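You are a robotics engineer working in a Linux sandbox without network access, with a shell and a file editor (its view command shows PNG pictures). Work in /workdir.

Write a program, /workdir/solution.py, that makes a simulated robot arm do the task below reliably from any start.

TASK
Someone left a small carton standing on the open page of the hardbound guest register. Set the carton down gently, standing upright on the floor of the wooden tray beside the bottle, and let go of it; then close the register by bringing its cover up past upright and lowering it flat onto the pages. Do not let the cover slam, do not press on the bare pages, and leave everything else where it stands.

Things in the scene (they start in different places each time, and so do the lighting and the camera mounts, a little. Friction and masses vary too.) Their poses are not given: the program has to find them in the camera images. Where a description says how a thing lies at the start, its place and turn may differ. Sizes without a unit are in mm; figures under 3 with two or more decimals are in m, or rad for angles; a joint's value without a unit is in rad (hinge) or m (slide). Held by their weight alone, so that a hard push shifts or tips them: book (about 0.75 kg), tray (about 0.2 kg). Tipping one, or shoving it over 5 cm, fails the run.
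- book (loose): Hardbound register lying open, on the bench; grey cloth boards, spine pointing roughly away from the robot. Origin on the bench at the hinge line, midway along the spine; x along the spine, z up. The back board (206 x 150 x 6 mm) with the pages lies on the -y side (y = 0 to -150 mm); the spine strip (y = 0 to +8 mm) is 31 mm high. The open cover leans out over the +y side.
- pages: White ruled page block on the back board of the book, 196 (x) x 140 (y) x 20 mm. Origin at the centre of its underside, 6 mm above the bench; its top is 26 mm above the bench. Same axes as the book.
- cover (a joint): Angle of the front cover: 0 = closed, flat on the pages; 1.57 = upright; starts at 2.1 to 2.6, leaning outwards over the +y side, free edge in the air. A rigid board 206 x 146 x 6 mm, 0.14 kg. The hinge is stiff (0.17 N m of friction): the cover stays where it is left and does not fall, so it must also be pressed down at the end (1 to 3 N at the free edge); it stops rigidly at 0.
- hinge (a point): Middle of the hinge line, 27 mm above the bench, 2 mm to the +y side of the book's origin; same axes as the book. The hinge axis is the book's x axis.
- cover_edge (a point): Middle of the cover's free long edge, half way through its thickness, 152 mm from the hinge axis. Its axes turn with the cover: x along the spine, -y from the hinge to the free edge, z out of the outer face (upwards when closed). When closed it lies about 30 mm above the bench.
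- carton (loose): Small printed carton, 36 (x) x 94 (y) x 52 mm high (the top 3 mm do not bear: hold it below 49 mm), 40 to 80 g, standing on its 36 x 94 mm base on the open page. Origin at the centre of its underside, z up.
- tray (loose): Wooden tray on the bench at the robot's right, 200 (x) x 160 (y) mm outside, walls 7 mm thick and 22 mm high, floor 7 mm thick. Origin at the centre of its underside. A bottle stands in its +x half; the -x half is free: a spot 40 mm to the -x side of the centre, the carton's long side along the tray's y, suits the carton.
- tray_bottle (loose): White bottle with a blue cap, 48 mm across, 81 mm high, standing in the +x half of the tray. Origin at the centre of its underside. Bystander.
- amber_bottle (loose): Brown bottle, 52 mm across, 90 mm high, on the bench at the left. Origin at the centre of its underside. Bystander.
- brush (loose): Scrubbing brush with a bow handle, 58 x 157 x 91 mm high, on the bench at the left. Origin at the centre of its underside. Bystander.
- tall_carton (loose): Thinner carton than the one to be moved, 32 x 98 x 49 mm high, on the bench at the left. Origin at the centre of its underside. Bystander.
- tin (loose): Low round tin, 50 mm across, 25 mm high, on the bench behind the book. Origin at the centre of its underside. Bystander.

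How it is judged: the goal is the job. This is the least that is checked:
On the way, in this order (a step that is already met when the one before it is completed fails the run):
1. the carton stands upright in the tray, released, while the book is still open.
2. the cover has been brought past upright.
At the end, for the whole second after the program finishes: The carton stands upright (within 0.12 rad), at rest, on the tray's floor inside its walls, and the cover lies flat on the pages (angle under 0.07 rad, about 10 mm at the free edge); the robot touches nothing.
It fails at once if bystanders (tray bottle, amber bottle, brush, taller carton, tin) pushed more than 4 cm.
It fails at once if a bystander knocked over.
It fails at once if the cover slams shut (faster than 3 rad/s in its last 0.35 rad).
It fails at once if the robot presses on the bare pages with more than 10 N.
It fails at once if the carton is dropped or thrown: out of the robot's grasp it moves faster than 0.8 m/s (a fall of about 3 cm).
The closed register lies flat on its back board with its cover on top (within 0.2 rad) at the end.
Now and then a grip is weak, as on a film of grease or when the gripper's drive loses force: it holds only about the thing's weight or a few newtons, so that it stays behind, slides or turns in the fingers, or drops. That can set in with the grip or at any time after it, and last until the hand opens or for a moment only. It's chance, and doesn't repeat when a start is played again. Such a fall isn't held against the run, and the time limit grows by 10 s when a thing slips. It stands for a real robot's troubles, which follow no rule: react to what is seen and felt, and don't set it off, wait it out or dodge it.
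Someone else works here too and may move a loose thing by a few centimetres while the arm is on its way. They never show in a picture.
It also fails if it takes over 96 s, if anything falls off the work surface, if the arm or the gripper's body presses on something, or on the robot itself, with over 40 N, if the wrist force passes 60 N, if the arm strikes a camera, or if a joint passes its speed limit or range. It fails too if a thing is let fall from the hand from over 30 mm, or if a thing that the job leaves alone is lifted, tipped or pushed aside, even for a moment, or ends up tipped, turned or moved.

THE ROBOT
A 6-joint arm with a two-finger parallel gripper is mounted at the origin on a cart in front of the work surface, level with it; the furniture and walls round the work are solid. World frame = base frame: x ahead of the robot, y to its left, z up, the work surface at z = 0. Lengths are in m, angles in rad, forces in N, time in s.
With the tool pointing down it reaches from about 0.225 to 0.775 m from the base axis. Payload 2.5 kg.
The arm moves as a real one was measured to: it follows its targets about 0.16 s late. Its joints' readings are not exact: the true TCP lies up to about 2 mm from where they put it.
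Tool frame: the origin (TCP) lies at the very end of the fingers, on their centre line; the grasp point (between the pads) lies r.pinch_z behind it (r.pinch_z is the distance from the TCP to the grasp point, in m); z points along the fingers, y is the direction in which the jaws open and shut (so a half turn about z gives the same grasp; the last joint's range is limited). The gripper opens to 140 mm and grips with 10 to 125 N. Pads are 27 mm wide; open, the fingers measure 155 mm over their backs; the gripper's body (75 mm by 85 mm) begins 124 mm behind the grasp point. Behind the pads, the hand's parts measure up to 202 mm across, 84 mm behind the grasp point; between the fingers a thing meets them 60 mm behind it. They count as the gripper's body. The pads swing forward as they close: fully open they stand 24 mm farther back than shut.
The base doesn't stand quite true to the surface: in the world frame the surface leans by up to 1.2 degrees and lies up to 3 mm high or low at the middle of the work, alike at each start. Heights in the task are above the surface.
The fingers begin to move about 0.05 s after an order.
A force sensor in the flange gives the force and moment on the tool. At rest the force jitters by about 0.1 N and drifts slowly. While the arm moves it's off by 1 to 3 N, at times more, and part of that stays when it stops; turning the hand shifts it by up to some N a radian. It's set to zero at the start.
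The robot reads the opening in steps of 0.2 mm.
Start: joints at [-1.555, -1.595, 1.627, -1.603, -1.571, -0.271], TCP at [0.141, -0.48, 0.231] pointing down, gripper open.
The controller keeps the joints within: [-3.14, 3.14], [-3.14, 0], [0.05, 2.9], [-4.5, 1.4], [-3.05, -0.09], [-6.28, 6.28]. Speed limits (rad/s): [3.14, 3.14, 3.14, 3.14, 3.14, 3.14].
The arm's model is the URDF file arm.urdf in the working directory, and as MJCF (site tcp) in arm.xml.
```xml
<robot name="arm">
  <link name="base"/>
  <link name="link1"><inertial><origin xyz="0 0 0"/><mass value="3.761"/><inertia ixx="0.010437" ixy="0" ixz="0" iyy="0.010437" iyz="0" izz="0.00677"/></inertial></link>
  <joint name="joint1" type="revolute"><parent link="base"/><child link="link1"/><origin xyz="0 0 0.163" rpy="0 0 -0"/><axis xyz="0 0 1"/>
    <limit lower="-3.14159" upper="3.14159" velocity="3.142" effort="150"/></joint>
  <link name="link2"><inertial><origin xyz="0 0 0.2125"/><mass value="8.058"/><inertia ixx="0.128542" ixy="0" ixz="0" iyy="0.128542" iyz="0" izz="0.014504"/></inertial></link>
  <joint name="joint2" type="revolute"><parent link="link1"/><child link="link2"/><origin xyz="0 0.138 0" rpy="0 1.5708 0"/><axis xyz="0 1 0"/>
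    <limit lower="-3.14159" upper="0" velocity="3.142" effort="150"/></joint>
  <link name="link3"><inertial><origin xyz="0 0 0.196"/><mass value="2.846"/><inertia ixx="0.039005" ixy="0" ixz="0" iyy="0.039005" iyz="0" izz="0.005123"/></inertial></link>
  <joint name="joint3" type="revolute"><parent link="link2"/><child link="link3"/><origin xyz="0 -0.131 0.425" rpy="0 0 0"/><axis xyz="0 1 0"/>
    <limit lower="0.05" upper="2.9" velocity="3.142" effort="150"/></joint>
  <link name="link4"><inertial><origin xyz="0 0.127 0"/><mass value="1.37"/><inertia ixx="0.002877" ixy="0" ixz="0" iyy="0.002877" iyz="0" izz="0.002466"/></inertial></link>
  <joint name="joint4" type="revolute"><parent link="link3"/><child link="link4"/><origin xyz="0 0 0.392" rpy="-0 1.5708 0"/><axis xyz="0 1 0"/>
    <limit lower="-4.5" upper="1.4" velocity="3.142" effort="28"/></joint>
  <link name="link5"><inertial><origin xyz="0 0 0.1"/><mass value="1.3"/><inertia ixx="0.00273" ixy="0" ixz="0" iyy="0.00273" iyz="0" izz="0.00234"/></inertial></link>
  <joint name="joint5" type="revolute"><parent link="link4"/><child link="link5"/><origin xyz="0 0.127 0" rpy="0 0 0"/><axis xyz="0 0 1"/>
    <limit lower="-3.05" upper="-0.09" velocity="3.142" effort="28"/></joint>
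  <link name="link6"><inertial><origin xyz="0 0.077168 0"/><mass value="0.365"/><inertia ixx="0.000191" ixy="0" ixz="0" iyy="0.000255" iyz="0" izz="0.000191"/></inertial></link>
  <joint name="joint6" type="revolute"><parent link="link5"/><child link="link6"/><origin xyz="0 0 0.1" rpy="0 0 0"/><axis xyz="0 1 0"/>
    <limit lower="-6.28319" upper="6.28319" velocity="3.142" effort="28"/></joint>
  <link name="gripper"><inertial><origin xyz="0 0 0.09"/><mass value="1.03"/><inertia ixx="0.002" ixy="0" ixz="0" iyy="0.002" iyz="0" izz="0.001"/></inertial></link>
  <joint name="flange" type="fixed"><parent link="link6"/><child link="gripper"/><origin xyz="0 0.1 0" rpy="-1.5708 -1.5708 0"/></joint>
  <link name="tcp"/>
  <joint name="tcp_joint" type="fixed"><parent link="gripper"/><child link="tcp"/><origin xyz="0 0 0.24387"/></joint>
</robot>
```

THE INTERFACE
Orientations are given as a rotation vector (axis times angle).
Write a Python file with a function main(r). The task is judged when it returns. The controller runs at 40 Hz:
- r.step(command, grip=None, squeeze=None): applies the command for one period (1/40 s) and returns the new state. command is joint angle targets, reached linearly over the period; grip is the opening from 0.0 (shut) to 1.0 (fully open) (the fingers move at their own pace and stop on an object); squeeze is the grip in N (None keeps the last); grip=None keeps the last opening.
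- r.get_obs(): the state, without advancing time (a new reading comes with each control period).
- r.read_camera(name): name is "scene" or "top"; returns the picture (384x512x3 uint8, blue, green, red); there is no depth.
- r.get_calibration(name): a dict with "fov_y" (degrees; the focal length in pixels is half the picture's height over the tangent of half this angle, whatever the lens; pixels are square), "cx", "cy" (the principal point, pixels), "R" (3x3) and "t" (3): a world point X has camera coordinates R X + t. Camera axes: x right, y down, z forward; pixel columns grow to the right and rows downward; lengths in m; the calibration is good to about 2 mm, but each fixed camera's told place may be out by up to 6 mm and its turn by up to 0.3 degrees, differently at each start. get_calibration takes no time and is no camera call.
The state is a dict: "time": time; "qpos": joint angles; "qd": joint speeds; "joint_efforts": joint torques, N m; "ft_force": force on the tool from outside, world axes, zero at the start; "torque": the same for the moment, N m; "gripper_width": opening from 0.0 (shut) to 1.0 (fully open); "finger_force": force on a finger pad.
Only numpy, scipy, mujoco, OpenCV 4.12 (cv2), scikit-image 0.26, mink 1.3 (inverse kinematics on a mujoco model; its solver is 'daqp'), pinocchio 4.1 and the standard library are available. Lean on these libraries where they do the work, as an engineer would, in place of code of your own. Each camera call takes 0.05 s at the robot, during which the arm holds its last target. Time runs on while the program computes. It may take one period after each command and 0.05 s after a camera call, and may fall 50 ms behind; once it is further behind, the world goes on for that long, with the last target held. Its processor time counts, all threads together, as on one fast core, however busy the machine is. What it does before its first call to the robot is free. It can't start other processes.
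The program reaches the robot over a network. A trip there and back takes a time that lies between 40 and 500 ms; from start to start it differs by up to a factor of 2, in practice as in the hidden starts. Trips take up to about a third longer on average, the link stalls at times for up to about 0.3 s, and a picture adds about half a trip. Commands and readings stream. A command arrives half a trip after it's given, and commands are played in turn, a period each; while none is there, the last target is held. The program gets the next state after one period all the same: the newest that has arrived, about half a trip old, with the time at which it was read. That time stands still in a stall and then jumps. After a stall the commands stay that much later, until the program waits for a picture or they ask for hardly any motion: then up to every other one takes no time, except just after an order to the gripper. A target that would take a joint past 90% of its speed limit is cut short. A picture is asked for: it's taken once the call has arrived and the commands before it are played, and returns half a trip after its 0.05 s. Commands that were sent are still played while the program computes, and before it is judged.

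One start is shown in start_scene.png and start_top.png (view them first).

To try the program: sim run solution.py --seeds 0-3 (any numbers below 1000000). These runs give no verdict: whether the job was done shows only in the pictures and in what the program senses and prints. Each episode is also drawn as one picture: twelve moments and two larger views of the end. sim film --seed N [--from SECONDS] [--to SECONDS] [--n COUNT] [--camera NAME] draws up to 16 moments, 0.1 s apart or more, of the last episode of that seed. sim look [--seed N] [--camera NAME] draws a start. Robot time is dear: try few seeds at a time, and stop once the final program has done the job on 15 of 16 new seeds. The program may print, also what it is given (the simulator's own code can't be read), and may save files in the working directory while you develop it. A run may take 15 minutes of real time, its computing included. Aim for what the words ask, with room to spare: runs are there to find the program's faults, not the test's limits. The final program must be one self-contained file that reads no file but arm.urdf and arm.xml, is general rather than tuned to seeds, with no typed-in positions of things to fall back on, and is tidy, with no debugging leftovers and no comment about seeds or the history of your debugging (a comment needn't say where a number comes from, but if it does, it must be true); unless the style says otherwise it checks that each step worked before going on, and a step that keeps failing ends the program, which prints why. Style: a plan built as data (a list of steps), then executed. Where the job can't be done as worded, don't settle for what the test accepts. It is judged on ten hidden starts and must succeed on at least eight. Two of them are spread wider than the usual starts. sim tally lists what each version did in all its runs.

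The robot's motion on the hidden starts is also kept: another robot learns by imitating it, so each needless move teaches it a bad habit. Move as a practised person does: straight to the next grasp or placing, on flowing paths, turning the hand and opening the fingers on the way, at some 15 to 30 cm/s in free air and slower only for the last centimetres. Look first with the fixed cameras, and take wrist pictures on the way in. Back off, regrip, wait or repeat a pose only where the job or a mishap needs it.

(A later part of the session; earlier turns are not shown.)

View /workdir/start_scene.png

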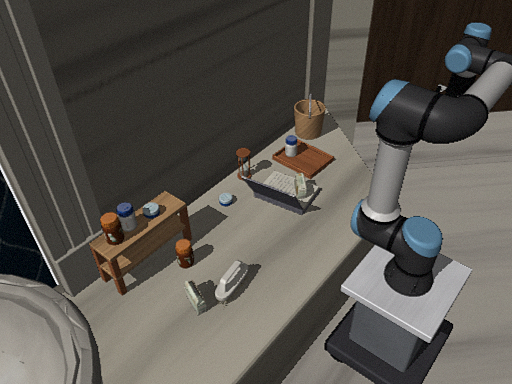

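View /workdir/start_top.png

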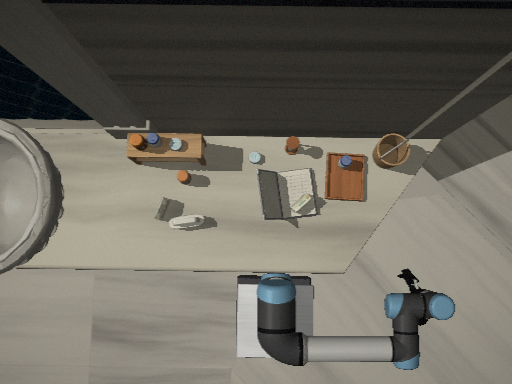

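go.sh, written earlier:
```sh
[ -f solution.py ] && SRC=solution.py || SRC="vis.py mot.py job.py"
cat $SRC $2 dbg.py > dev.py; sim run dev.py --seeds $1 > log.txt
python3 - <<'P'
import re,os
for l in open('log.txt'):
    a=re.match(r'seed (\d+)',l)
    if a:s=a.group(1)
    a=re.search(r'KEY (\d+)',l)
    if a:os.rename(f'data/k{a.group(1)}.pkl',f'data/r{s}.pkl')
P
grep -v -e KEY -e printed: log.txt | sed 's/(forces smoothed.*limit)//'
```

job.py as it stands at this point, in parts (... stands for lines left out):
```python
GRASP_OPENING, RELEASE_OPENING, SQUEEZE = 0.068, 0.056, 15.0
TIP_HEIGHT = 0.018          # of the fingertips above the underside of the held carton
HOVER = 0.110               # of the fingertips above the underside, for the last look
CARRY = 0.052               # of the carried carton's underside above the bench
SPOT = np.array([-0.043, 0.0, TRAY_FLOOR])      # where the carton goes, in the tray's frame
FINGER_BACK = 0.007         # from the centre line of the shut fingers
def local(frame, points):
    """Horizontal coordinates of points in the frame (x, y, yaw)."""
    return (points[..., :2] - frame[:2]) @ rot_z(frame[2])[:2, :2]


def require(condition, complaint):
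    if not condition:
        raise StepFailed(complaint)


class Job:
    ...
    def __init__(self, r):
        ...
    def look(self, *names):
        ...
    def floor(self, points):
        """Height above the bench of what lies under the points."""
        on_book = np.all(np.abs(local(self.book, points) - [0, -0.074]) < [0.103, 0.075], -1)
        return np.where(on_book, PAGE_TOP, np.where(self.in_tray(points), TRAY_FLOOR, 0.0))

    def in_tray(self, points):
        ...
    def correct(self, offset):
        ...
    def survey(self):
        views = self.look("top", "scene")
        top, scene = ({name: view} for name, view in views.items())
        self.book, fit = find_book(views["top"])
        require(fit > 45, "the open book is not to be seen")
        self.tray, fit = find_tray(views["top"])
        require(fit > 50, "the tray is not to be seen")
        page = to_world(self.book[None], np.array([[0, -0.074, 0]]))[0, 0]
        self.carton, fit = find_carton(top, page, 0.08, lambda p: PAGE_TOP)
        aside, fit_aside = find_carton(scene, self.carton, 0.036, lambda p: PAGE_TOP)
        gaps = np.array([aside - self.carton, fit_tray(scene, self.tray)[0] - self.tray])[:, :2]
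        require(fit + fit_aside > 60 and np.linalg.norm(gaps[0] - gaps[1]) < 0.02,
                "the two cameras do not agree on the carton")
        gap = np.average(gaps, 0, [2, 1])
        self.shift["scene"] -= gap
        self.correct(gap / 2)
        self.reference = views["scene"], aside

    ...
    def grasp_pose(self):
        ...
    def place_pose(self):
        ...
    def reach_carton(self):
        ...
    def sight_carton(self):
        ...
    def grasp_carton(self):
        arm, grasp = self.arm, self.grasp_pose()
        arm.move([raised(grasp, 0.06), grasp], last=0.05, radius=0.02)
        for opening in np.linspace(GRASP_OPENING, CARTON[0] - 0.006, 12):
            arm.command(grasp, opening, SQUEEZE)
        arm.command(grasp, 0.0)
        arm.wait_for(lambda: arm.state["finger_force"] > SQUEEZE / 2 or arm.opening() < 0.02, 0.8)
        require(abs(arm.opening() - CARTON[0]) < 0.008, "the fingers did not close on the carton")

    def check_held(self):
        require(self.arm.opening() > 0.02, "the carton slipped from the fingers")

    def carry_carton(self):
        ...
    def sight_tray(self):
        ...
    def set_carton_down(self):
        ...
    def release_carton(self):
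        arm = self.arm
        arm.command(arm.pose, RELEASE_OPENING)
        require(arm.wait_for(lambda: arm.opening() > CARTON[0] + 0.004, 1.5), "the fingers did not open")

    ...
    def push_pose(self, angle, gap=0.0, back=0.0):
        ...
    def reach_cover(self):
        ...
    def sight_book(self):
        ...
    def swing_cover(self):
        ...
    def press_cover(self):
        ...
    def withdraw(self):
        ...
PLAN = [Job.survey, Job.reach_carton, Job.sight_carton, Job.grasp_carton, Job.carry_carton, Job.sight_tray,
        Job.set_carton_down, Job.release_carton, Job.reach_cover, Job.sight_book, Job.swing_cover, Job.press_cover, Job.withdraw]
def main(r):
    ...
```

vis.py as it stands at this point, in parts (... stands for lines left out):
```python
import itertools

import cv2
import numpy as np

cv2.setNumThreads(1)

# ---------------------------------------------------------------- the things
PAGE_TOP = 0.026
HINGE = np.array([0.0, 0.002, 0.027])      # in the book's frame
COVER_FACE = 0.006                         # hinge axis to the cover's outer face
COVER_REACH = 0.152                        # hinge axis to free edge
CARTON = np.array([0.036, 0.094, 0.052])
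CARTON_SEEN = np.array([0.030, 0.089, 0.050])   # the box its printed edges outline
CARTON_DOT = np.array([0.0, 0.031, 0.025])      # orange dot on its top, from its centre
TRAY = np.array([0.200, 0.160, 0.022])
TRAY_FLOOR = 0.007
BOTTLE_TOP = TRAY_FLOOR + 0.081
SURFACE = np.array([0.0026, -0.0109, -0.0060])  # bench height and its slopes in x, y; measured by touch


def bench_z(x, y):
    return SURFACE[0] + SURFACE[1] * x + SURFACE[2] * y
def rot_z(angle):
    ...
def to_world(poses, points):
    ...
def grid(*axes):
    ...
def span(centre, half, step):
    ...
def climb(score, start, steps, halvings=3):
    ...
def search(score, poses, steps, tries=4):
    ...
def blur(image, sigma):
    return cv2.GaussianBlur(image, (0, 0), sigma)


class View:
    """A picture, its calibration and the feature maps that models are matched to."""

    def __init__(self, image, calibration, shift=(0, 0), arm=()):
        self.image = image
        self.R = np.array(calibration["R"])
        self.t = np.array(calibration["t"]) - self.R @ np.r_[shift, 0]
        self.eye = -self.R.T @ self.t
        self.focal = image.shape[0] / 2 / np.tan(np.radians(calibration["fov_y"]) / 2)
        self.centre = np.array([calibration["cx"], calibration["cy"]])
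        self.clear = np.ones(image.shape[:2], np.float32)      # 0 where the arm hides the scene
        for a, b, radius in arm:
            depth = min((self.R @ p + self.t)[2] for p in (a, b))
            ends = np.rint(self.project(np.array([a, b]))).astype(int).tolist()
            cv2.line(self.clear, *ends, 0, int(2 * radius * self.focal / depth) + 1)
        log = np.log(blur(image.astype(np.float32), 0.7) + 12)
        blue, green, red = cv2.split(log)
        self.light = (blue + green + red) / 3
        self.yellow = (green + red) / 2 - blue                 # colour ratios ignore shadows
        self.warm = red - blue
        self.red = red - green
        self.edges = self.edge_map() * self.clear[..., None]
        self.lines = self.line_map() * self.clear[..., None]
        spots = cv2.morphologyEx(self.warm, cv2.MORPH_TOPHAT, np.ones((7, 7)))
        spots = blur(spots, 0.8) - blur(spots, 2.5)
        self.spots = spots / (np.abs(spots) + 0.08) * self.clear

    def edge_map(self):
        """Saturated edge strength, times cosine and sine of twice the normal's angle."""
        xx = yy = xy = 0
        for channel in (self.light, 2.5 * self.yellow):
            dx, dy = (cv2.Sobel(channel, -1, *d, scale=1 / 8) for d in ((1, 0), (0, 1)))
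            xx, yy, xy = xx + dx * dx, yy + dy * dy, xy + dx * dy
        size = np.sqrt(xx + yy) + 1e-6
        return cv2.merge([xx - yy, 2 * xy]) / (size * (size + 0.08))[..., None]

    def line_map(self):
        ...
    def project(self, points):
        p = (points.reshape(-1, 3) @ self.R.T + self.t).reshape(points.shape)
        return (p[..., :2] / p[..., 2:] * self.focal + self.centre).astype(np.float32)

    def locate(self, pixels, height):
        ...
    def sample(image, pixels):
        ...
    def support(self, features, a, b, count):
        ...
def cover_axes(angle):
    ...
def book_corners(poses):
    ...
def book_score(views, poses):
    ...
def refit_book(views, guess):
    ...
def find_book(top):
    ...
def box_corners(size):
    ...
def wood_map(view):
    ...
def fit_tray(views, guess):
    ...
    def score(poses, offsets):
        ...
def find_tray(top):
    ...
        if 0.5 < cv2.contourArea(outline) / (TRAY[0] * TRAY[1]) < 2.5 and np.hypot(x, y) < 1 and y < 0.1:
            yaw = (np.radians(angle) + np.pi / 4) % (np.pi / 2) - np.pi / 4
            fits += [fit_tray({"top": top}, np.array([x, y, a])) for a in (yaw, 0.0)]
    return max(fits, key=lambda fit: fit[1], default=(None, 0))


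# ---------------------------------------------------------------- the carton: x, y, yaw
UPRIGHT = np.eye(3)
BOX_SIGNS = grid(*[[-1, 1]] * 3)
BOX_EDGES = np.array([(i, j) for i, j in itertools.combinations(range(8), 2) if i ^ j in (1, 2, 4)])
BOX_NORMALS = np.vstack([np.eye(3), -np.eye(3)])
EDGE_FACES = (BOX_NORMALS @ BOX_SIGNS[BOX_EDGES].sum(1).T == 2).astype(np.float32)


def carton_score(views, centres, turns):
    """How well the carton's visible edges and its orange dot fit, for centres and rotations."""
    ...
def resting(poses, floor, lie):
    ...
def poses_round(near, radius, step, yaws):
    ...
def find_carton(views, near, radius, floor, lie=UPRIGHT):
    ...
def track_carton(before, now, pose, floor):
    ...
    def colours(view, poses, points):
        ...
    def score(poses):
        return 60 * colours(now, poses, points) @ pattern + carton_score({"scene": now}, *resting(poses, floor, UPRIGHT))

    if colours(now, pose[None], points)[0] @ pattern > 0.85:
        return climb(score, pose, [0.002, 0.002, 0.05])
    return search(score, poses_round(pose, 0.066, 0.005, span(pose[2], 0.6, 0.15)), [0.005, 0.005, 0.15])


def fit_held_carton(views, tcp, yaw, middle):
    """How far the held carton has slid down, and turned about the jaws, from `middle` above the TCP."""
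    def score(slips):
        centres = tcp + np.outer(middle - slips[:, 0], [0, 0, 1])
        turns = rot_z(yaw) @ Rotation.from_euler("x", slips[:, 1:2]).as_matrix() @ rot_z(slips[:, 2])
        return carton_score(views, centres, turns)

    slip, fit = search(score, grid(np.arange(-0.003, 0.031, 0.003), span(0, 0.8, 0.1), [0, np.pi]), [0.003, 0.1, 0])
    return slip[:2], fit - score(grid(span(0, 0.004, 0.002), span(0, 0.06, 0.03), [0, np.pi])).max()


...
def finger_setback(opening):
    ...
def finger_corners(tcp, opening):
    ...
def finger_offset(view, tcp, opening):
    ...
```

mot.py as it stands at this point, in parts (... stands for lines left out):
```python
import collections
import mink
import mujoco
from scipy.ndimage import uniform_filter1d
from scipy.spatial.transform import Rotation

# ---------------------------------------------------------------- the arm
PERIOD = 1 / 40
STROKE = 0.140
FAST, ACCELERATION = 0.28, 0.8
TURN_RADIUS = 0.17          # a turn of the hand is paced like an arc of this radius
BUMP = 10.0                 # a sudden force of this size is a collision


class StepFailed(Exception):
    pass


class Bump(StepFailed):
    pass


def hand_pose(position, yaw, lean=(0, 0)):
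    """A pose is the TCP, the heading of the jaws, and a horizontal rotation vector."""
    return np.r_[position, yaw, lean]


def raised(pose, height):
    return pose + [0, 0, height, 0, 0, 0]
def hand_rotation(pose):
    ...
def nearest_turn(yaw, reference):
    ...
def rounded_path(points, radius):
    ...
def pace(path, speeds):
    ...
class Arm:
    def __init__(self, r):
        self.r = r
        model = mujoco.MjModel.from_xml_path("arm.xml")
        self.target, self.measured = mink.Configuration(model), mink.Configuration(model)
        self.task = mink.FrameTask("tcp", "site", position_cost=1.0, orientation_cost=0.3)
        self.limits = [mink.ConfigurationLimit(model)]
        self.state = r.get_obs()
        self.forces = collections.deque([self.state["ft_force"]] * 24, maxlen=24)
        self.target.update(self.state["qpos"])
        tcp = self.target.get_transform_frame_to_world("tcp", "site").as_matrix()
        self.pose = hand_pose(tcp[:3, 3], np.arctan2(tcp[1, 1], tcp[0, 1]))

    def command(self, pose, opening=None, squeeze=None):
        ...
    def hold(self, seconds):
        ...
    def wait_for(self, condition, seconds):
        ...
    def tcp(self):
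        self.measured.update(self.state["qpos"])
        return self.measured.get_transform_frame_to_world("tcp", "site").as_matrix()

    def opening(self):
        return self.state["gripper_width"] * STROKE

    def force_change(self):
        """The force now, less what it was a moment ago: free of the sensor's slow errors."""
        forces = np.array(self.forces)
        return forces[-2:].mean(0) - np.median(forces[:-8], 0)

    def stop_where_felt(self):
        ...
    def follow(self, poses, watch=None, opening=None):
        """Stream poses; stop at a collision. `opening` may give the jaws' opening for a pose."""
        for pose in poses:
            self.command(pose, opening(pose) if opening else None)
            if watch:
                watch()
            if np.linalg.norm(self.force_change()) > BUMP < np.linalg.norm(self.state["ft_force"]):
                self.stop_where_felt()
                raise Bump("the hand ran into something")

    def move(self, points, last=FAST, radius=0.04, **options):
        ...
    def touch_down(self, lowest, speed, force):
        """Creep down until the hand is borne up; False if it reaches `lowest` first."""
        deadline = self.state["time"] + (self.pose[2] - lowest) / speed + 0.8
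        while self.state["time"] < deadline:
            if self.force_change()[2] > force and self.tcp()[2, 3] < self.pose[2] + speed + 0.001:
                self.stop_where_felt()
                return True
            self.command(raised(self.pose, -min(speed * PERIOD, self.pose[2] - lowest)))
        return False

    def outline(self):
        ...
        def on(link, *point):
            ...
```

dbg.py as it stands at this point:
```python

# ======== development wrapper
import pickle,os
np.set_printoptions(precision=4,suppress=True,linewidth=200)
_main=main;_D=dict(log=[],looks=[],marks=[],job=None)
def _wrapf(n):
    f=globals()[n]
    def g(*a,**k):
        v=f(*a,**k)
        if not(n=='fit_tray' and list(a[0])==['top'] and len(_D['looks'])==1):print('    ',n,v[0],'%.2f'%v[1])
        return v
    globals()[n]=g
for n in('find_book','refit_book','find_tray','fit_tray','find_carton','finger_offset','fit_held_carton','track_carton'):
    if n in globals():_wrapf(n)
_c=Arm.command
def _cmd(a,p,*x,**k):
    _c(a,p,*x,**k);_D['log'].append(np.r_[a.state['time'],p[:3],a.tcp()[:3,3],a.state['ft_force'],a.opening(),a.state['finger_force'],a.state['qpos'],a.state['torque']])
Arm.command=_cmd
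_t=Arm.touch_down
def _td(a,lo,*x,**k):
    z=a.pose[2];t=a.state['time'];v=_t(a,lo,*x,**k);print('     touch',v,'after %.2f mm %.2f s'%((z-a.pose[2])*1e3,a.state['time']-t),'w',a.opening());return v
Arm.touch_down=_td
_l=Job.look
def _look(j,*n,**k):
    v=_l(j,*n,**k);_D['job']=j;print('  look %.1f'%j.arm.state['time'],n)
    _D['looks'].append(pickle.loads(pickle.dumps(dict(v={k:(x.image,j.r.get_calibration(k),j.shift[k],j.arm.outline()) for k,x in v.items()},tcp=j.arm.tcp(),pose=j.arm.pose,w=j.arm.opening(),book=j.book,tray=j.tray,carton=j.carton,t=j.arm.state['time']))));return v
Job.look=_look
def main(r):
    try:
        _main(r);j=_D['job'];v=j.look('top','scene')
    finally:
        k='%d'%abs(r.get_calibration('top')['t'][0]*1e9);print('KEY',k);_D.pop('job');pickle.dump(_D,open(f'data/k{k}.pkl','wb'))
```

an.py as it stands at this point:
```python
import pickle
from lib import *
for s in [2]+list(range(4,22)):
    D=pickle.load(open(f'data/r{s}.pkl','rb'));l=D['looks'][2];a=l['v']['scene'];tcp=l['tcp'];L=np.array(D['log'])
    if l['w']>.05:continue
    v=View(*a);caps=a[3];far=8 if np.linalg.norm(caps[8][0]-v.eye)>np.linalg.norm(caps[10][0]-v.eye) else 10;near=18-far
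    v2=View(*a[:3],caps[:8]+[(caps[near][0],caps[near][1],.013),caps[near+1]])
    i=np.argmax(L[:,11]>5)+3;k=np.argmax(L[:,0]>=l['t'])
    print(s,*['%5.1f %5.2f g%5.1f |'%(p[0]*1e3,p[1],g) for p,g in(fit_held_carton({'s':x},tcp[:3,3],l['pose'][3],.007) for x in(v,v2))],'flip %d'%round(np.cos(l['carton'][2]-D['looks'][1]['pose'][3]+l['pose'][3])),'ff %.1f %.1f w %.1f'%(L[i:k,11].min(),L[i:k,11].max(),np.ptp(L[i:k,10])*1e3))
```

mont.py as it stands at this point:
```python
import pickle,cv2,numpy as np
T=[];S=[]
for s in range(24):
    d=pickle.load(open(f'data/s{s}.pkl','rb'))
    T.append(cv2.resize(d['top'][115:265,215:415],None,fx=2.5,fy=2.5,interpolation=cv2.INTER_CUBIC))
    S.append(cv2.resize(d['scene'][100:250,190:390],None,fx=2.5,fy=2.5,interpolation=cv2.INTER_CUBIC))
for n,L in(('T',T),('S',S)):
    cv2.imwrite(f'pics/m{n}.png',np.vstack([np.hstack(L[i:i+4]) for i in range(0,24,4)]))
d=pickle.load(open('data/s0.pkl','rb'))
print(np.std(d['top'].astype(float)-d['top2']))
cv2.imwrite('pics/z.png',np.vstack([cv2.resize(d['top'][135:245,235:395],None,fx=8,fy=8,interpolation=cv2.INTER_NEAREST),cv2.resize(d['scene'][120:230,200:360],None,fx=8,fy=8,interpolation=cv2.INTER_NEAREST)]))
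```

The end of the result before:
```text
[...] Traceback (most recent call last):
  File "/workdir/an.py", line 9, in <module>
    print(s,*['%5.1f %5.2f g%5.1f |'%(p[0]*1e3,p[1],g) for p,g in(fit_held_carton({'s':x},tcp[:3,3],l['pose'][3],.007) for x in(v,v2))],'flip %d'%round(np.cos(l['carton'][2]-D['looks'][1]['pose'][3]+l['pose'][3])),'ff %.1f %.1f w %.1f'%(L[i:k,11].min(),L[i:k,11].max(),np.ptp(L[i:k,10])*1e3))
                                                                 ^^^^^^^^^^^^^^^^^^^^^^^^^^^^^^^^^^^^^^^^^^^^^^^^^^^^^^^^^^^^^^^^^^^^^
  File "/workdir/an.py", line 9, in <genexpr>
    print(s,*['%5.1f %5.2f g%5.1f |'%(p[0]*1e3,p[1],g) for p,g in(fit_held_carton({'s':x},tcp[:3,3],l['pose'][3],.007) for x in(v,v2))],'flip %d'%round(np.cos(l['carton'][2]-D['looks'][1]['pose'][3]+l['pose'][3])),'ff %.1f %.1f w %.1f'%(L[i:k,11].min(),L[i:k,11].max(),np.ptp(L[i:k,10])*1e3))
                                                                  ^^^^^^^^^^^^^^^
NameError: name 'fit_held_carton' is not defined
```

```bash
cd /workdir; cat vis.py mot.py job.py > lib.py; python3 an.py; grep -A40 '^seed 20:' log.txt | grep -E 'Bump|Error' | head -3
```

```text
2   5.1 -0.11 g  0.5 |  -0.2  0.12 g  0.8 | flip -1 ff 14.8 15.2 w 0.0
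4   9.9 -0.26 g  2.2 |  -2.8  0.12 g  0.8 | flip -1 ff 14.0 14.2 w 0.0
5   0.9 -0.03 g  0.4 |  -4.1  0.08 g  0.4 | flip 1 ff 13.8 14.0 w 0.2
6   2.1 -0.05 g  0.1 |   0.0 -0.01 g  0.3 | flip 1 ff 14.2 14.4 w 0.0
7   0.8  0.10 g  1.5 |   1.1  0.09 g  0.9 | flip -1 ff 14.4 14.6 w 0.0
8  -1.7  0.13 g  0.8 |   0.4  0.04 g  0.3 | flip -1 ff 13.8 14.0 w 0.0
9   9.4  0.09 g  6.9 |   8.4  0.07 g  5.8 | flip -1 ff 3.9 20.6 w 0.6
10   0.9 -0.03 g  0.1 |  -0.2  0.10 g  0.5 | flip -1 ff 14.5 14.7 w 0.0
11   2.3  0.00 g  0.2 |   0.4 -0.06 g  0.2 | flip 1 ff 14.3 14.6 w 0.0
12   1.7  0.01 g  0.2 |  -0.4 -0.01 g  0.2 | flip 1 ff 6.4 23.6 w 1.3
13   1.5  0.02 g  0.1 |   0.2  0.01 g  0.0 | flip 1 ff 14.2 14.4 w 0.0
14   1.1  0.10 g  0.3 |  -2.1  0.10 g  0.1 | flip -1 ff 14.4 14.5 w 0.0
15   4.5 -0.05 g  0.2 |   4.3  0.03 g  0.0 | flip -1 ff 14.7 15.0 w 0.0
16   3.6  0.13 g  1.6 |   3.6  0.13 g  1.6 | flip -1 ff 14.7 14.9 w 0.0
17   2.4 -0.07 g  0.4 |   4.9  0.04 g  0.2 | flip 1 ff 14.9 15.2 w 0.0
18  21.2  0.05 g 16.0 |  21.4 -0.02 g 19.0 | flip 1 ff 9.1 9.2 w 0.2
19  21.6  0.03 g 31.8 |  21.2  0.02 g 33.5 | flip 1 ff 9.8 10.0 w 0.0
20  18.6  0.04 g 14.3 |  20.4 -0.10 g 20.4 | flip -1 ff 10.0 10.4 w 0.0
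21  20.3  0.06 g 10.6 |  18.8  0.64 g 12.9 | flip -1 ff 10.0 10.3 w 0.0
        raise Bump("the hand ran into something")
    program.Bump: the hand ran into something
```

```bash
cd /workdir; cat > job.py <<'E'


# ---------------------------------------------------------------- the job
GRASP_OPENING, RELEASE_OPENING = 0.068, 0.056
SQUEEZE = 10.0              # ample for the carton, and lets it give way if it lands early
TIP_HEIGHT = 0.018          # of the fingertips above the underside of the held carton
HOVER = 0.092               # above the grasp: from here the fingers leave the carton in view
CARRY = 0.056               # of the carried carton's underside above the bench
SPOT = np.array([-0.043, 0.0, TRAY_FLOOR])      # where the carton goes, in the tray's frame
FINGER_BACK = 0.007         # from the centre line of the shut fingers
COVER_GAP = 0.012           # between cover and fingers as they go in behind it
MOVED = 0.006               # a thing seen further than this from where it was has been moved


def place_on(frame, point):
    """A point given in the frame (x, y, yaw), its height counted from the bench under it."""
    x, y, _ = to_world(frame[None], np.array([point]))[0, 0]
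    return np.array([x, y, bench_z(x, y) + point[2]])


def local(frame, points):
    """Horizontal coordinates of points in the frame (x, y, yaw)."""
    return (points[..., :2] - frame[:2]) @ rot_z(frame[2])[:2, :2]


def has_moved(now, was):
    return np.linalg.norm(now[:2] - was[:2]) > MOVED or abs(now[2] - was[2]) > 0.06


def require(condition, complaint):
    if not condition:
        raise StepFailed(complaint)


class Job:
    """What is known of the scene, and the actions that the plan is made of."""

    def __init__(self, r):
        self.r, self.arm = r, Arm(r)
        self.shift = {"top": np.zeros(2), "scene": np.zeros(2)}     # corrections of the cameras' places
        self.calibrated = False
        self.views = {}                 # the latest pictures
        self.book = self.tray = self.carton = None
        self.carton_view = None         # the side picture in which the carton was last found
        self.carton_floor = PAGE_TOP
        self.tip_height = TIP_HEIGHT
        self.grip_force = 0.0
        self.grip_in_doubt = False
        self.sag = 0.0                  # how much lower than it was grasped the carton may hang
        self.push_at = 0.0              # where along the spine the cover is pushed

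    # ------------------------------------------------------------ looking
    def look(self, *names):
        images = {name: self.r.read_camera(name) for name in names}
        self.arm.hold(PERIOD)
        self.arm.tare()
        outline = self.arm.outline()
        views = {name: View(image, self.r.get_calibration(name), self.shift[name], outline)
                 for name, image in images.items()}
        self.views.update(views)
        return views

    def correct(self, offset):
        """Shift both cameras, and with them all that was seen."""
        for known in (*self.shift.values(), self.book, self.tray, self.carton):
            known[:2] += offset

    def floor(self, points):
        """Height above the bench of what lies under the points."""
        on_book = np.all(np.abs(local(self.book, points) - PAGE_MIDDLE[:2]) < [0.103, 0.075], -1)
        on_tray = np.all(np.abs(local(self.tray, points)) < TRAY[:2] / 2, -1)
        return np.where(on_book, PAGE_TOP, np.where(on_tray, TRAY_FLOOR, 0.0))

    def carton_in_tray(self):
        corners = to_world(self.carton[None], box_corners(CARTON))[0]
        return np.all(np.abs(local(self.tray, corners)) < TRAY[:2] / 2 - TRAY_WALL)

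    def free_place_on_cover(self, top):
        """The place nearest the middle of the cover's edge with no shelf or brown bottle behind it."""
        edge = HINGE[1] - COVER_REACH * np.cos(self.book[3])
        wood = wood_map(top)

        def cost(x):
            behind = grid(span(x, 0.035, 0.005), span(edge + 0.045, 0.045, 0.005), [0.11])
            return np.mean(top.sample(wood, top.project(to_world(self.book[None], behind))) > 0.3) + abs(x) / 2

        return min(span(0, 0.05, 0.025), key=cost)

    def survey(self):
        views = self.look("top", "scene")
        top, scene = ({name: view} for name, view in views.items())
        self.book, fit = find_book(views["top"])
        require(fit > 45, "the open book is not to be seen")
        self.tray, fit = find_tray(views["top"])
        require(fit > 50, "the tray is not to be seen")
        self.carton, fit = find_carton(top, place_on(self.book, PAGE_MIDDLE), 0.08, lambda p: PAGE_TOP)
        tray_gap = (fit_tray(scene, self.tray)[0] - self.tray)[:2]
        aside, fit_aside = find_carton(scene, self.carton[:2] + tray_gap, 0.03, lambda p: PAGE_TOP)
        gap = (aside - self.carton)[:2]
        require(fit + fit_aside > 65 and np.linalg.norm(gap - tray_gap) < 0.02,
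                "the two cameras do not agree on the carton")
        self.carton[2] = (aside[2] + nearest_turn(self.carton[2], aside[2])) / 2
        self.shift["scene"] -= gap
        self.correct(gap / 2)
        self.carton_view = views["scene"]
        self.push_at = self.free_place_on_cover(views["top"])

    # ------------------------------------------------------------ the carton
    def grasp_pose(self):
        return hand_pose(place_on(self.carton, [0, 0, self.carton_floor + self.tip_height]),
                         nearest_turn(self.carton[2], self.arm.pose[3]))

    def place_pose(self):
        return hand_pose(place_on(self.tray, SPOT + [0, 0, self.tip_height]),
                         nearest_turn(self.tray[2], self.arm.pose[3]))

    def reach_carton(self):
        self.arm.move([raised(self.grasp_pose(), HOVER)], last=0.08, opening=lambda pose: GRASP_OPENING)

    def sight_carton(self):
        """See whether the carton has been moved, and true the cameras up against the fingers."""
        self.arm.hold(LAG)
        view = self.look("scene")["scene"]
        carton, fit = track_carton(self.carton_view, view, self.carton, self.carton_floor)
        require(fit > 78, "the carton is no longer to be seen under the hand")
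        if has_moved(carton, self.carton):
            self.carton = carton
        if not self.calibrated:
            offset, quality = finger_offset(view, self.arm.tcp(), self.arm.opening())
            if quality > 0.6 and np.linalg.norm(offset) < 0.022:
                self.correct(-offset)
                self.calibrated = True

    def grasp_carton(self):
        arm, grasp = self.arm, self.grasp_pose()
        arm.move([raised(grasp, 0.06), grasp], last=0.05, radius=0.02)
        for opening in np.linspace(GRASP_OPENING, CARTON[0] - 0.008, 14):
            arm.command(grasp, opening, SQUEEZE)
        arm.command(grasp, 0.0)
        arm.wait_for(lambda: arm.opening() < 0.02 or self.holding() and arm.state["finger_force"] > 0.85 * SQUEEZE, 0.7)
        require(self.holding(), "the fingers did not close on the carton")
        self.grip_force = SQUEEZE

    def holding(self):
        return abs(self.arm.opening() - CARTON[0]) < 0.008

    def grip_steady(self):
        """Fails if the carton is gone; False if the fingers' force has changed."""
        self.carton[:2] = self.arm.tcp()[:2, 3]
        require(self.holding(), "the carton slipped from the fingers")
        return abs(self.arm.state["finger_force"] - self.grip_force) < 0.35 * SQUEEZE

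    def carry_carton(self):
        lifted = raised(self.arm.pose, CARTON[2])
        over = raised(self.place_pose(), CARRY - TRAY_FLOOR)
        points = [lifted, over]
        x, y = local(self.tray, lifted)
        if x - SPOT[0] > 0.15 * abs(y) and abs(y) > 0.12:       # swing wide of the bottle
            gate = place_on(self.tray, SPOT + [0, np.sign(y) * 0.1, 0])
            points.insert(1, np.r_[gate[:2], (over + (lifted - over) * 0.07 / abs(y))[2:]])

        def watch():
            self.grip_in_doubt |= not self.grip_steady()

        self.arm.move(points, last=0.08, radius=0.05, watch=watch)

    def sight_tray(self):
        """See whether the tray has been moved, and whether the carton has shifted in the fingers."""
        arm = self.arm
        arm.hold(LAG)
        scene = self.look("scene")
        self.grip_in_doubt |= not self.grip_steady()
        self.grip_force = arm.state["finger_force"]
        (slide, turn), gain = fit_held_carton(scene, arm.tcp()[:3, 3], arm.pose[3], self.tip_height)
        self.grip_in_doubt |= gain > 3
        self.sag = max(slide + CARTON[1] / 2 * abs(np.sin(turn)), 0) + 0.002 if self.grip_in_doubt else 0.0
        if has_moved(fit_tray(scene, self.tray)[0], self.tray):
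            tray, fit = fit_tray(scene | self.look("top"), self.tray)
            require(fit > 60, "the tray is no longer to be seen")
            self.tray = tray

    def set_carton_down(self):
        arm, place = self.arm, self.place_pose()
        near = raised(place, min(self.sag + 0.0012, arm.pose[2] - place[2]))
        arm.move([raised(near, 0.75 * (arm.pose[2] - near[2])), near], last=0.006, radius=0.01,
                 watch=lambda: require(self.grip_steady(), "the grip changed on the way down"))
        if self.grip_in_doubt:      # press on until a turned carton has been levelled by the floor
            landed = arm.touch_down(place[2] - self.tip_height + 0.004, speed=0.003, force=4.0)
        else:
            landed = arm.touch_down(place[2] - 0.004, speed=0.002, force=1.5)
        # A carton that is still between the fingers has been pushed up by the floor in a slick grip.
        require(landed or self.holding(), "the carton slipped from the fingers")

    def release_carton(self):
        arm = self.arm
        arm.command(arm.pose, RELEASE_OPENING)
        require(arm.wait_for(lambda: arm.opening() > CARTON[0] + 0.004, 1.5), "the fingers did not open")

    def check_carton(self):
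        top = self.look("top")
        self.tray, _ = fit_tray(top, self.tray)
        self.carton, fit = find_carton(top, self.carton, 0.018, self.floor)
        require(fit > 40 and self.carton_in_tray(), "the carton does not stand in the tray")

    # ------------------------------------------------------------ the cover
    def push_pose(self, angle, gap=0.0, back=0.0):
        """The shut fingers against the outside of the cover at this angle, or `gap` off it and drawn `back`.

        While the cover leans outwards its edge rests on the back of a finger; from
        upright on, the fingertips push on its face.
        """
        out, normal = cover_axes(angle)
        past = max(angle - np.pi / 2, 0)
        along, across = cover_axes(np.pi / 2 + 0.45 * past)
        depth = 0.019 + 0.004 * past
        tip = HINGE + COVER_REACH * out + COVER_FACE * normal + FINGER_BACK * across + back * along
        tip += gap * across - depth * along if past else gap * normal - depth * out
        tip[0] = self.push_at
        # The hand leans outwards with the cover, but never towards the wall behind the bench.
        yaw = self.book[2]
        axis = max(yaw, 0)
        lean = np.arctan(np.tan(0.45 * past) / max(np.cos(yaw - axis), 0.85))
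        return hand_pose(place_on(self.book, tip), nearest_turn(yaw + np.pi / 2, self.arm.pose[3] + 0.3),
                         -lean * np.array([np.cos(axis), np.sin(axis)]))

    def rise_pose(self, height):
        return raised(self.arm.pose, max(height - self.arm.pose[2], 0.005))

    def reach_cover(self):
        behind = self.push_pose(self.book[3], COVER_GAP, back=0.058)
        clear = self.rise_pose(BOTTLE_TOP + 0.04)
        crest = behind + (clear - behind) * 0.07 / max(np.linalg.norm((clear - behind)[:2]), 0.14)
        crest[2] = max(crest[2], behind[2] + 0.012)
        self.arm.move([clear, crest, behind], last=0.1, radius=0.05,
                      opening=lambda pose: 0.0 if pose[2] > BOTTLE_TOP + 0.02 else None)

    def sight_book(self):
        """See, in the picture just taken, whether the book has been moved."""
        top = {"top": self.views["top"]}
        if has_moved(refit_book(top, self.book)[0], self.book):
            book, fit = refit_book(top | self.look("scene"), self.book)
            require(fit > 70, "the book is no longer to be seen")
            self.book = book

    def swing_cover(self):
        start, end = self.book[3], 0.004
        first = max(start - 0.12, 0.02)
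        entry = rounded_path([self.arm.pose, self.push_pose(start, COVER_GAP, back=0.045),
                              self.push_pose(start, COVER_GAP), self.push_pose(first)], 0.015)
        angles = end + (first - end) * np.linspace(1, 0, 200) ** 2
        speeds = np.r_[np.full(len(entry), 0.1), np.minimum(0.19, 0.45 * angles + 0.002)]
        self.arm.follow(pace(np.vstack([entry, [self.push_pose(a) for a in angles]]), speeds))

    def press_cover(self):
        require(self.arm.touch_down(self.push_pose(0.0)[2] - 0.003, speed=0.0012, force=1.5),
                "the shut cover was not felt under the fingers")

    def withdraw(self):
        arm, above = self.arm, raised(self.arm.pose, 0.08)
        arm.move([above])
        require(arm.wait_for(lambda: arm.tcp()[2, 3] > above[2] - 0.04, 1.5), "the hand did not leave the cover")

    # ------------------------------------------------------------ after a mishap: each names the step to go on with
    def look_from_aside(self, point, height):
        """Take the hand out of the cameras' view of a point, and look."""
        aside = hand_pose([np.clip(point[0] - 0.04, 0.3, 0.5), min(point[1], 0) - 0.19, height], self.arm.pose[3])
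        self.arm.move([self.rise_pose(height - 0.01), aside])
        return self.look("top", "scene")

    def regain_carton(self):
        """Go on with the carton if it is still held; otherwise find where it has got to."""
        self.grip_in_doubt = True
        if self.holding():
            over_spot = np.linalg.norm(self.place_pose()[:2] - self.arm.pose[:2]) < 0.02
            return "sight tray" if over_spot else "carry carton"
        if self.arm.opening() > 0.02:
            self.arm.command(self.arm.pose, max(self.arm.opening() + 0.01, GRASP_OPENING))
        views = self.look_from_aside(self.carton, 0.16)
        self.book, _ = refit_book(views, self.book)
        self.tray, _ = fit_tray(views, self.tray)
        carton, fit = find_carton(views, self.carton, 0.09, self.floor)
        _, fit_lying = find_carton(views, self.carton, 0.09, self.floor, ON_SIDE)
        require(fit > fit_lying, "the carton has fallen over, and this program cannot stand it up")
        require(fit > 60, "the carton is not to be seen standing anywhere near")
        self.carton, self.carton_view = carton, views["scene"]
        self.carton_floor = float(self.floor(carton))
        self.tip_height = max(TIP_HEIGHT, PAGE_TOP + 0.004 - self.carton_floor)     # clear of book and tray
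        return "reach cover" if self.carton_in_tray() else "reach carton"

    def regain_cover(self):
        """Find the book again, with its cover at whatever angle it was left."""
        views = self.look_from_aside(place_on(self.book, PAGE_MIDDLE), HINGE[2] + COVER_REACH + 0.05)
        book, _ = refit_book(views, self.book)
        self.book, fit = search(lambda p: book_score(views, p), grid(*book[:3, None], np.arange(0, 2.9, 0.03)),
                                [0.004, 0.004, 0.03, 0.03])
        require(fit > 60, "the book is no longer to be seen")
        return "reach cover"


Step = collections.namedtuple("Step", "name action recovery")
PLAN = [
    Step("survey", Job.survey, None),
    Step("reach carton", Job.reach_carton, Job.regain_carton),
    Step("sight carton", Job.sight_carton, Job.regain_carton),
    Step("grasp carton", Job.grasp_carton, Job.regain_carton),
    Step("carry carton", Job.carry_carton, Job.regain_carton),
    Step("sight tray", Job.sight_tray, Job.regain_carton),
    Step("set carton down", Job.set_carton_down, Job.regain_carton),
    Step("release carton", Job.release_carton, None),
    Step("reach cover", Job.reach_cover, Job.regain_cover),
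    Step("check carton", Job.check_carton, Job.regain_carton),
    Step("sight book", Job.sight_book, Job.regain_cover),
    Step("swing cover", Job.swing_cover, Job.regain_cover),
    Step("press cover", Job.press_cover, Job.regain_cover),
    Step("withdraw", Job.withdraw, None),
]
TRIES = 3


def main(r):
    job = Job(r)
    names = [step.name for step in PLAN]
    failures = collections.Counter()
    index = 0
    while index < len(PLAN):
        step = PLAN[index]
        try:
            step.action(job)
            index += 1
        except StepFailed as failure:
            print(f"'{step.name}' failed: {failure}")
            failures[step.name] += 1
            try:
                require(failures[step.name] < TRIES, f"'{step.name}' failed {TRIES} times")
                if step.recovery:
                    index = names.index(step.recovery(job))
            except StepFailed as reason:
                print(f"Stopping: {reason}")
                return
    print("Done: the carton stands in the tray and the register is shut.")
E
python3 - <<'E'
v=open('vis.py').read();m=open('mot.py').read();j=open('job.py').read()
head='''"""Move the carton from the open register into the tray, then shut the register.

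Book, tray and carton are found by matching their outlines to the two fixed cameras, and
each is looked at again just before the hand commits to it. The cover is swung over with
the shut fingers and pressed home by feel. PLAN, at the end, lists the steps.
"""
import collections
import itertools

import cv2
import mink
import mujoco
import numpy as np
from scipy.ndimage import uniform_filter1d
from scipy.spatial.transform import Rotation

'''
v=v[v.index('cv2.setNumThreads'):];m=m[m.index('# ------'):]
def rep(s,a,b):
    assert a in s,a
    return s.replace(a,b)
v=rep(v,'''shift=(0, 0), arm=()):
        self.image = image
        self.R = np.array(calibration["R"])
        self.t = np.array(calibration["t"]) - self.R @ np.r_[shift, 0]
        self.eye = -self.R.T @ self.t
''','''shift, arm):
        self.image = image
        self.R, self.t = np.array(calibration["R"]), np.array(calibration["t"])
        self.shift = shift      # shared, so that later corrections apply to this picture too
''')
v=rep(v,'''    def edge_map(self)''','''    @property
    def eye(self):
        return np.append(self.shift, 0) - self.R.T @ self.t

    def edge_map(self)''')
v=rep(v,"(points.reshape(-1, 3) @ self.R.T + self.t)","((points.reshape(-1, 3) - self.eye) @ self.R.T)")
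v=rep(v,"        self.warm = red - blue\n","");v=rep(v,"self.warm","red - blue")
v=rep(v,"PAGE_TOP = 0.026\n","PAGE_TOP = 0.026\nPAGE_MIDDLE = np.array([0.0, -0.074, PAGE_TOP])\n")
v=rep(v,"TRAY_FLOOR = 0.007","TRAY_FLOOR = TRAY_WALL = 0.007")
v=rep(v,"UPRIGHT = np.eye(3)\n","UPRIGHT = np.eye(3)\nON_SIDE = np.array([[0.0, 0, 1], [0, 1, 0], [-1, 0, 0]])\n")
v=rep(v,'''yaw, middle):
    """How far the held carton has slid down, and turned about the jaws, from `middle` above the TCP."""''','''yaw, tip_height):
    """How far the held carton has slid down and turned; and how much better that fits than no slip."""''')
v=rep(v,"middle - slips","CARTON_SEEN[2] / 2 - tip_height - slips")
m=rep(m,'''class Bump(StepFailed):
    pass


''','');m=rep(m,"raise Bump","raise StepFailed")
m=rep(m,"STROKE = 0.140\n","LAG = 0.15                  # of the arm behind its targets\nSTROKE = 0.140\n")
m=rep(m,'''            if np.linalg.norm(self.force_change()) > BUMP < np.linalg.norm(self.state["ft_force"]):''','''            load = self.state["ft_force"] - self.unloaded
            if min(np.linalg.norm(self.force_change()), np.linalg.norm(load)) > BUMP:''')
m=rep(m,'''    def force_change''','''    def tare(self):
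        self.unloaded = self.state["ft_force"]

    def force_change''')
m=rep(m,'''        self.forces = collections.deque([self.state["ft_force"]] * 24''','''        self.unloaded = self.state["ft_force"]
        self.forces = collections.deque([self.unloaded] * 24''')
m=rep(m,'''if self.force_change()[2] > force and self.tcp()[2, 3] < self.pose[2] + speed + 0.001:''','''creeping = self.tcp()[2, 3] < self.pose[2] + 0.003      # the readings lag behind
            if self.force_change()[2] > (force if creeping else force + 4):''')
m=rep(m,"+ 0.8\n        while","+ 0.8\n        while")
open('solution.py','w').write(head+v+'\n\n'+m+j)
d=open('dbg.py').read()
d=d.replace("t=j.arm.state['time']))));return v","t=j.arm.state['time']))));_dump(j.r);return v")
d=d[:d.index('def main(r)')]+'''def _dump(r):
    pickle.dump({k:_D[k] for k in('log','looks')},open('data/k%d.pkl'%abs(r.get_calibration('top')['t'][0]*1e9),'wb'))
def main(r):
    print('KEY %d'%abs(r.get_calibration('top')['t'][0]*1e9));_main(r);j=_D['job'];print('push_at',j.push_at,'sag',j.sag);j.look('top','scene')
'''
open('dbg.py','w').write(d)
E
cat > ends.py <<'E'
import pickle,sys,cv2,numpy as np
T=[]
for s in sys.argv[1:]:
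    l=pickle.load(open(f'data/r{s}.pkl','rb'))['looks'][-1]['v']
    im=cv2.resize(l.get('scene',l.get('top'))[0][120:270,190:380],(475,375),interpolation=2);cv2.putText(im,s,(3,18),0,.7,(0,255,255));T.append(im)
while len(T)%4:T.append(T[0]*0)
cv2.imwrite('pics/z.png',np.vstack([np.hstack(T[i:i+4]) for i in range(0,len(T),4)]))
E
bash go.sh 18-33 | grep -E '^seed.*(ran|stop)|peaks|touch|failed|Stopp|push_at|rror'; grep -E -A3 "look.*\('top',\)" log.txt | grep -E 'find_carton|refit' | awk '{printf "%s ",$NF}'; grep -c look log.txt; python3 ends.py $(seq 18 33)
```

View /workdir/pics/z.png

```text
seed 18: ran (20.87 s, 0.38 s of it while the program computed)
  peaks : {'wrist_N': 6.93, 'joint_speed': 0.66}
         touch True after 0.64 mm 0.78 s w 0.035532
         touch True after 0.65 mm 1.01 s w 0.0
    push_at 0.0 sag 0.0
seed 19: ran (20.81 s, 0.36 s of it while the program computed)
  peaks : {'wrist_N': 7.55, 'joint_speed': 0.36}
         touch True after 0.15 mm 0.50 s w 0.035343
         touch True after 0.67 mm 1.05 s w 0.0
    push_at 0.0 sag 0.0
seed 20: ran (20.04 s, 0.4 s of it while the program computed)
  peaks : {'wrist_N': 8.01, 'joint_speed': 0.67}
         touch True after 0.61 mm 0.70 s w 0.035343
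         touch True after 0.64 mm 1.02 s w 0.0
    push_at 0.0 sag 0.0
seed 21: ran (22.86 s, 0.44 s of it while the program computed)
  peaks : {'wrist_N': 17.24, 'joint_speed': 0.62}
         touch True after 7.53 mm 3.14 s w 0.034776
         touch True after 0.64 mm 0.99 s w 0.0
    push_at 0.0 sag 0.03085000318800806
seed 22: ran (21.84 s, 0.37 s of it while the program computed)
  peaks : {'wrist_N': 6.62, 'joint_speed': 0.29}
         touch True after 0.15 mm 0.50 s w 0.035532
         touch True after 0.63 mm 0.98 s w 0.0
    push_at 0.0 sag 0.0
seed 23: ran (20.27 s, 0.22 s of it while the program computed)
  peaks : {'wrist_N': 6.76, 'joint_speed': 0.42}
         touch True after 0.82 mm 0.82 s w 0.035343
         touch True after 0.61 mm 0.94 s w 0.0
    push_at 0.0 sag 0.0
seed 24: ran (21.89 s, 0.51 s of it while the program computed)
  peaks : {'wrist_N': 8.67, 'joint_speed': 0.64}
         touch True after 0.54 mm 0.80 s w 0.035532
         touch True after 0.61 mm 1.08 s w 0.0
    push_at 0.0 sag 0.0
seed 25: ran (20.08 s, 0.44 s of it while the program computed)
  peaks : {'wrist_N': 14.24, 'joint_speed': 0.25}
         touch True after 0.93 mm 1.06 s w 0.035532
         touch True after 0.63 mm 0.98 s w 0.0
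    push_at 0.0 sag 0.0
seed 26: ran (22.39 s, 0.59 s of it while the program computed)
  peaks : {'wrist_N': 8.99, 'joint_speed': 0.22}
         touch True after 0.80 mm 0.91 s w 0.036288
         touch True after 0.64 mm 1.10 s w 0.0
    push_at 0.0 sag 0.0
seed 27: ran (19.82 s, 0.46 s of it while the program computed)
  peaks : {'wrist_N': 7.04, 'joint_speed': 0.37}
         touch True after 0.69 mm 0.69 s w 0.035343
         touch True after 0.61 mm 0.92 s w 0.0
    push_at 0.0 sag 0.0
seed 28: ran (21.29 s, 0.33 s of it while the program computed)
  peaks : {'wrist_N': 7.0, 'joint_speed': 0.38}
         touch True after 0.39 mm 0.76 s w 0.035721
         touch True after 0.63 mm 1.09 s w 0.0
    push_at 0.0 sag 0.0
seed 29: ran (19.28 s, 0.3 s of it while the program computed)
  peaks : {'wrist_N': 5.94, 'joint_speed': 0.3}
         touch True after 0.58 mm 0.69 s w 0.036099
         touch True after 0.62 mm 0.95 s w -0.0
    push_at 0.0 sag 0.0
seed 30: ran (22.22 s, 0.32 s of it while the program computed)
  peaks : {'wrist_N': 15.02, 'joint_speed': 0.25}
         touch True after 5.90 mm 2.47 s w 0.034776
         touch True after 0.62 mm 1.06 s w 0.0
    push_at 0.0 sag 0.029204856055505587
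seed 31: ran (22.63 s, 0.28 s of it while the program computed)
  peaks : {'wrist_N': 7.67, 'joint_speed': 0.36}
         touch True after 0.33 mm 0.78 s w 0.035532
         touch True after 0.63 mm 1.20 s w 0.0
    push_at 0.0 sag 0.0
seed 32: ran (20.98 s, 0.28 s of it while the program computed)
  peaks : {'wrist_N': 6.14, 'joint_speed': 0.59}
         touch True after 0.62 mm 0.68 s w 0.035343
         touch True after 0.65 mm 1.03 s w 0.0
    push_at 0.0 sag 0.0
seed 33: ran (21.15 s, 0.32 s of it while the program computed)
  peaks : {'wrist_N': 11.55, 'joint_speed': 0.7}
         touch True after 0.80 mm 0.92 s w 0.036099
         touch True after 0.61 mm 1.04 s w 0.0
    push_at 0.0 sag 0.0
62.62 49.26 67.22 45.30 57.17 65.35 58.89 66.60 63.48 37.77 60.81 58.44 59.21 72.64 55.81 40.63 61.94 70.22 61.53 49.13 63.28 77.13 63.35 57.19 58.44 64.63 61.58 61.75 61.23 73.98 61.13 68.72 84
```

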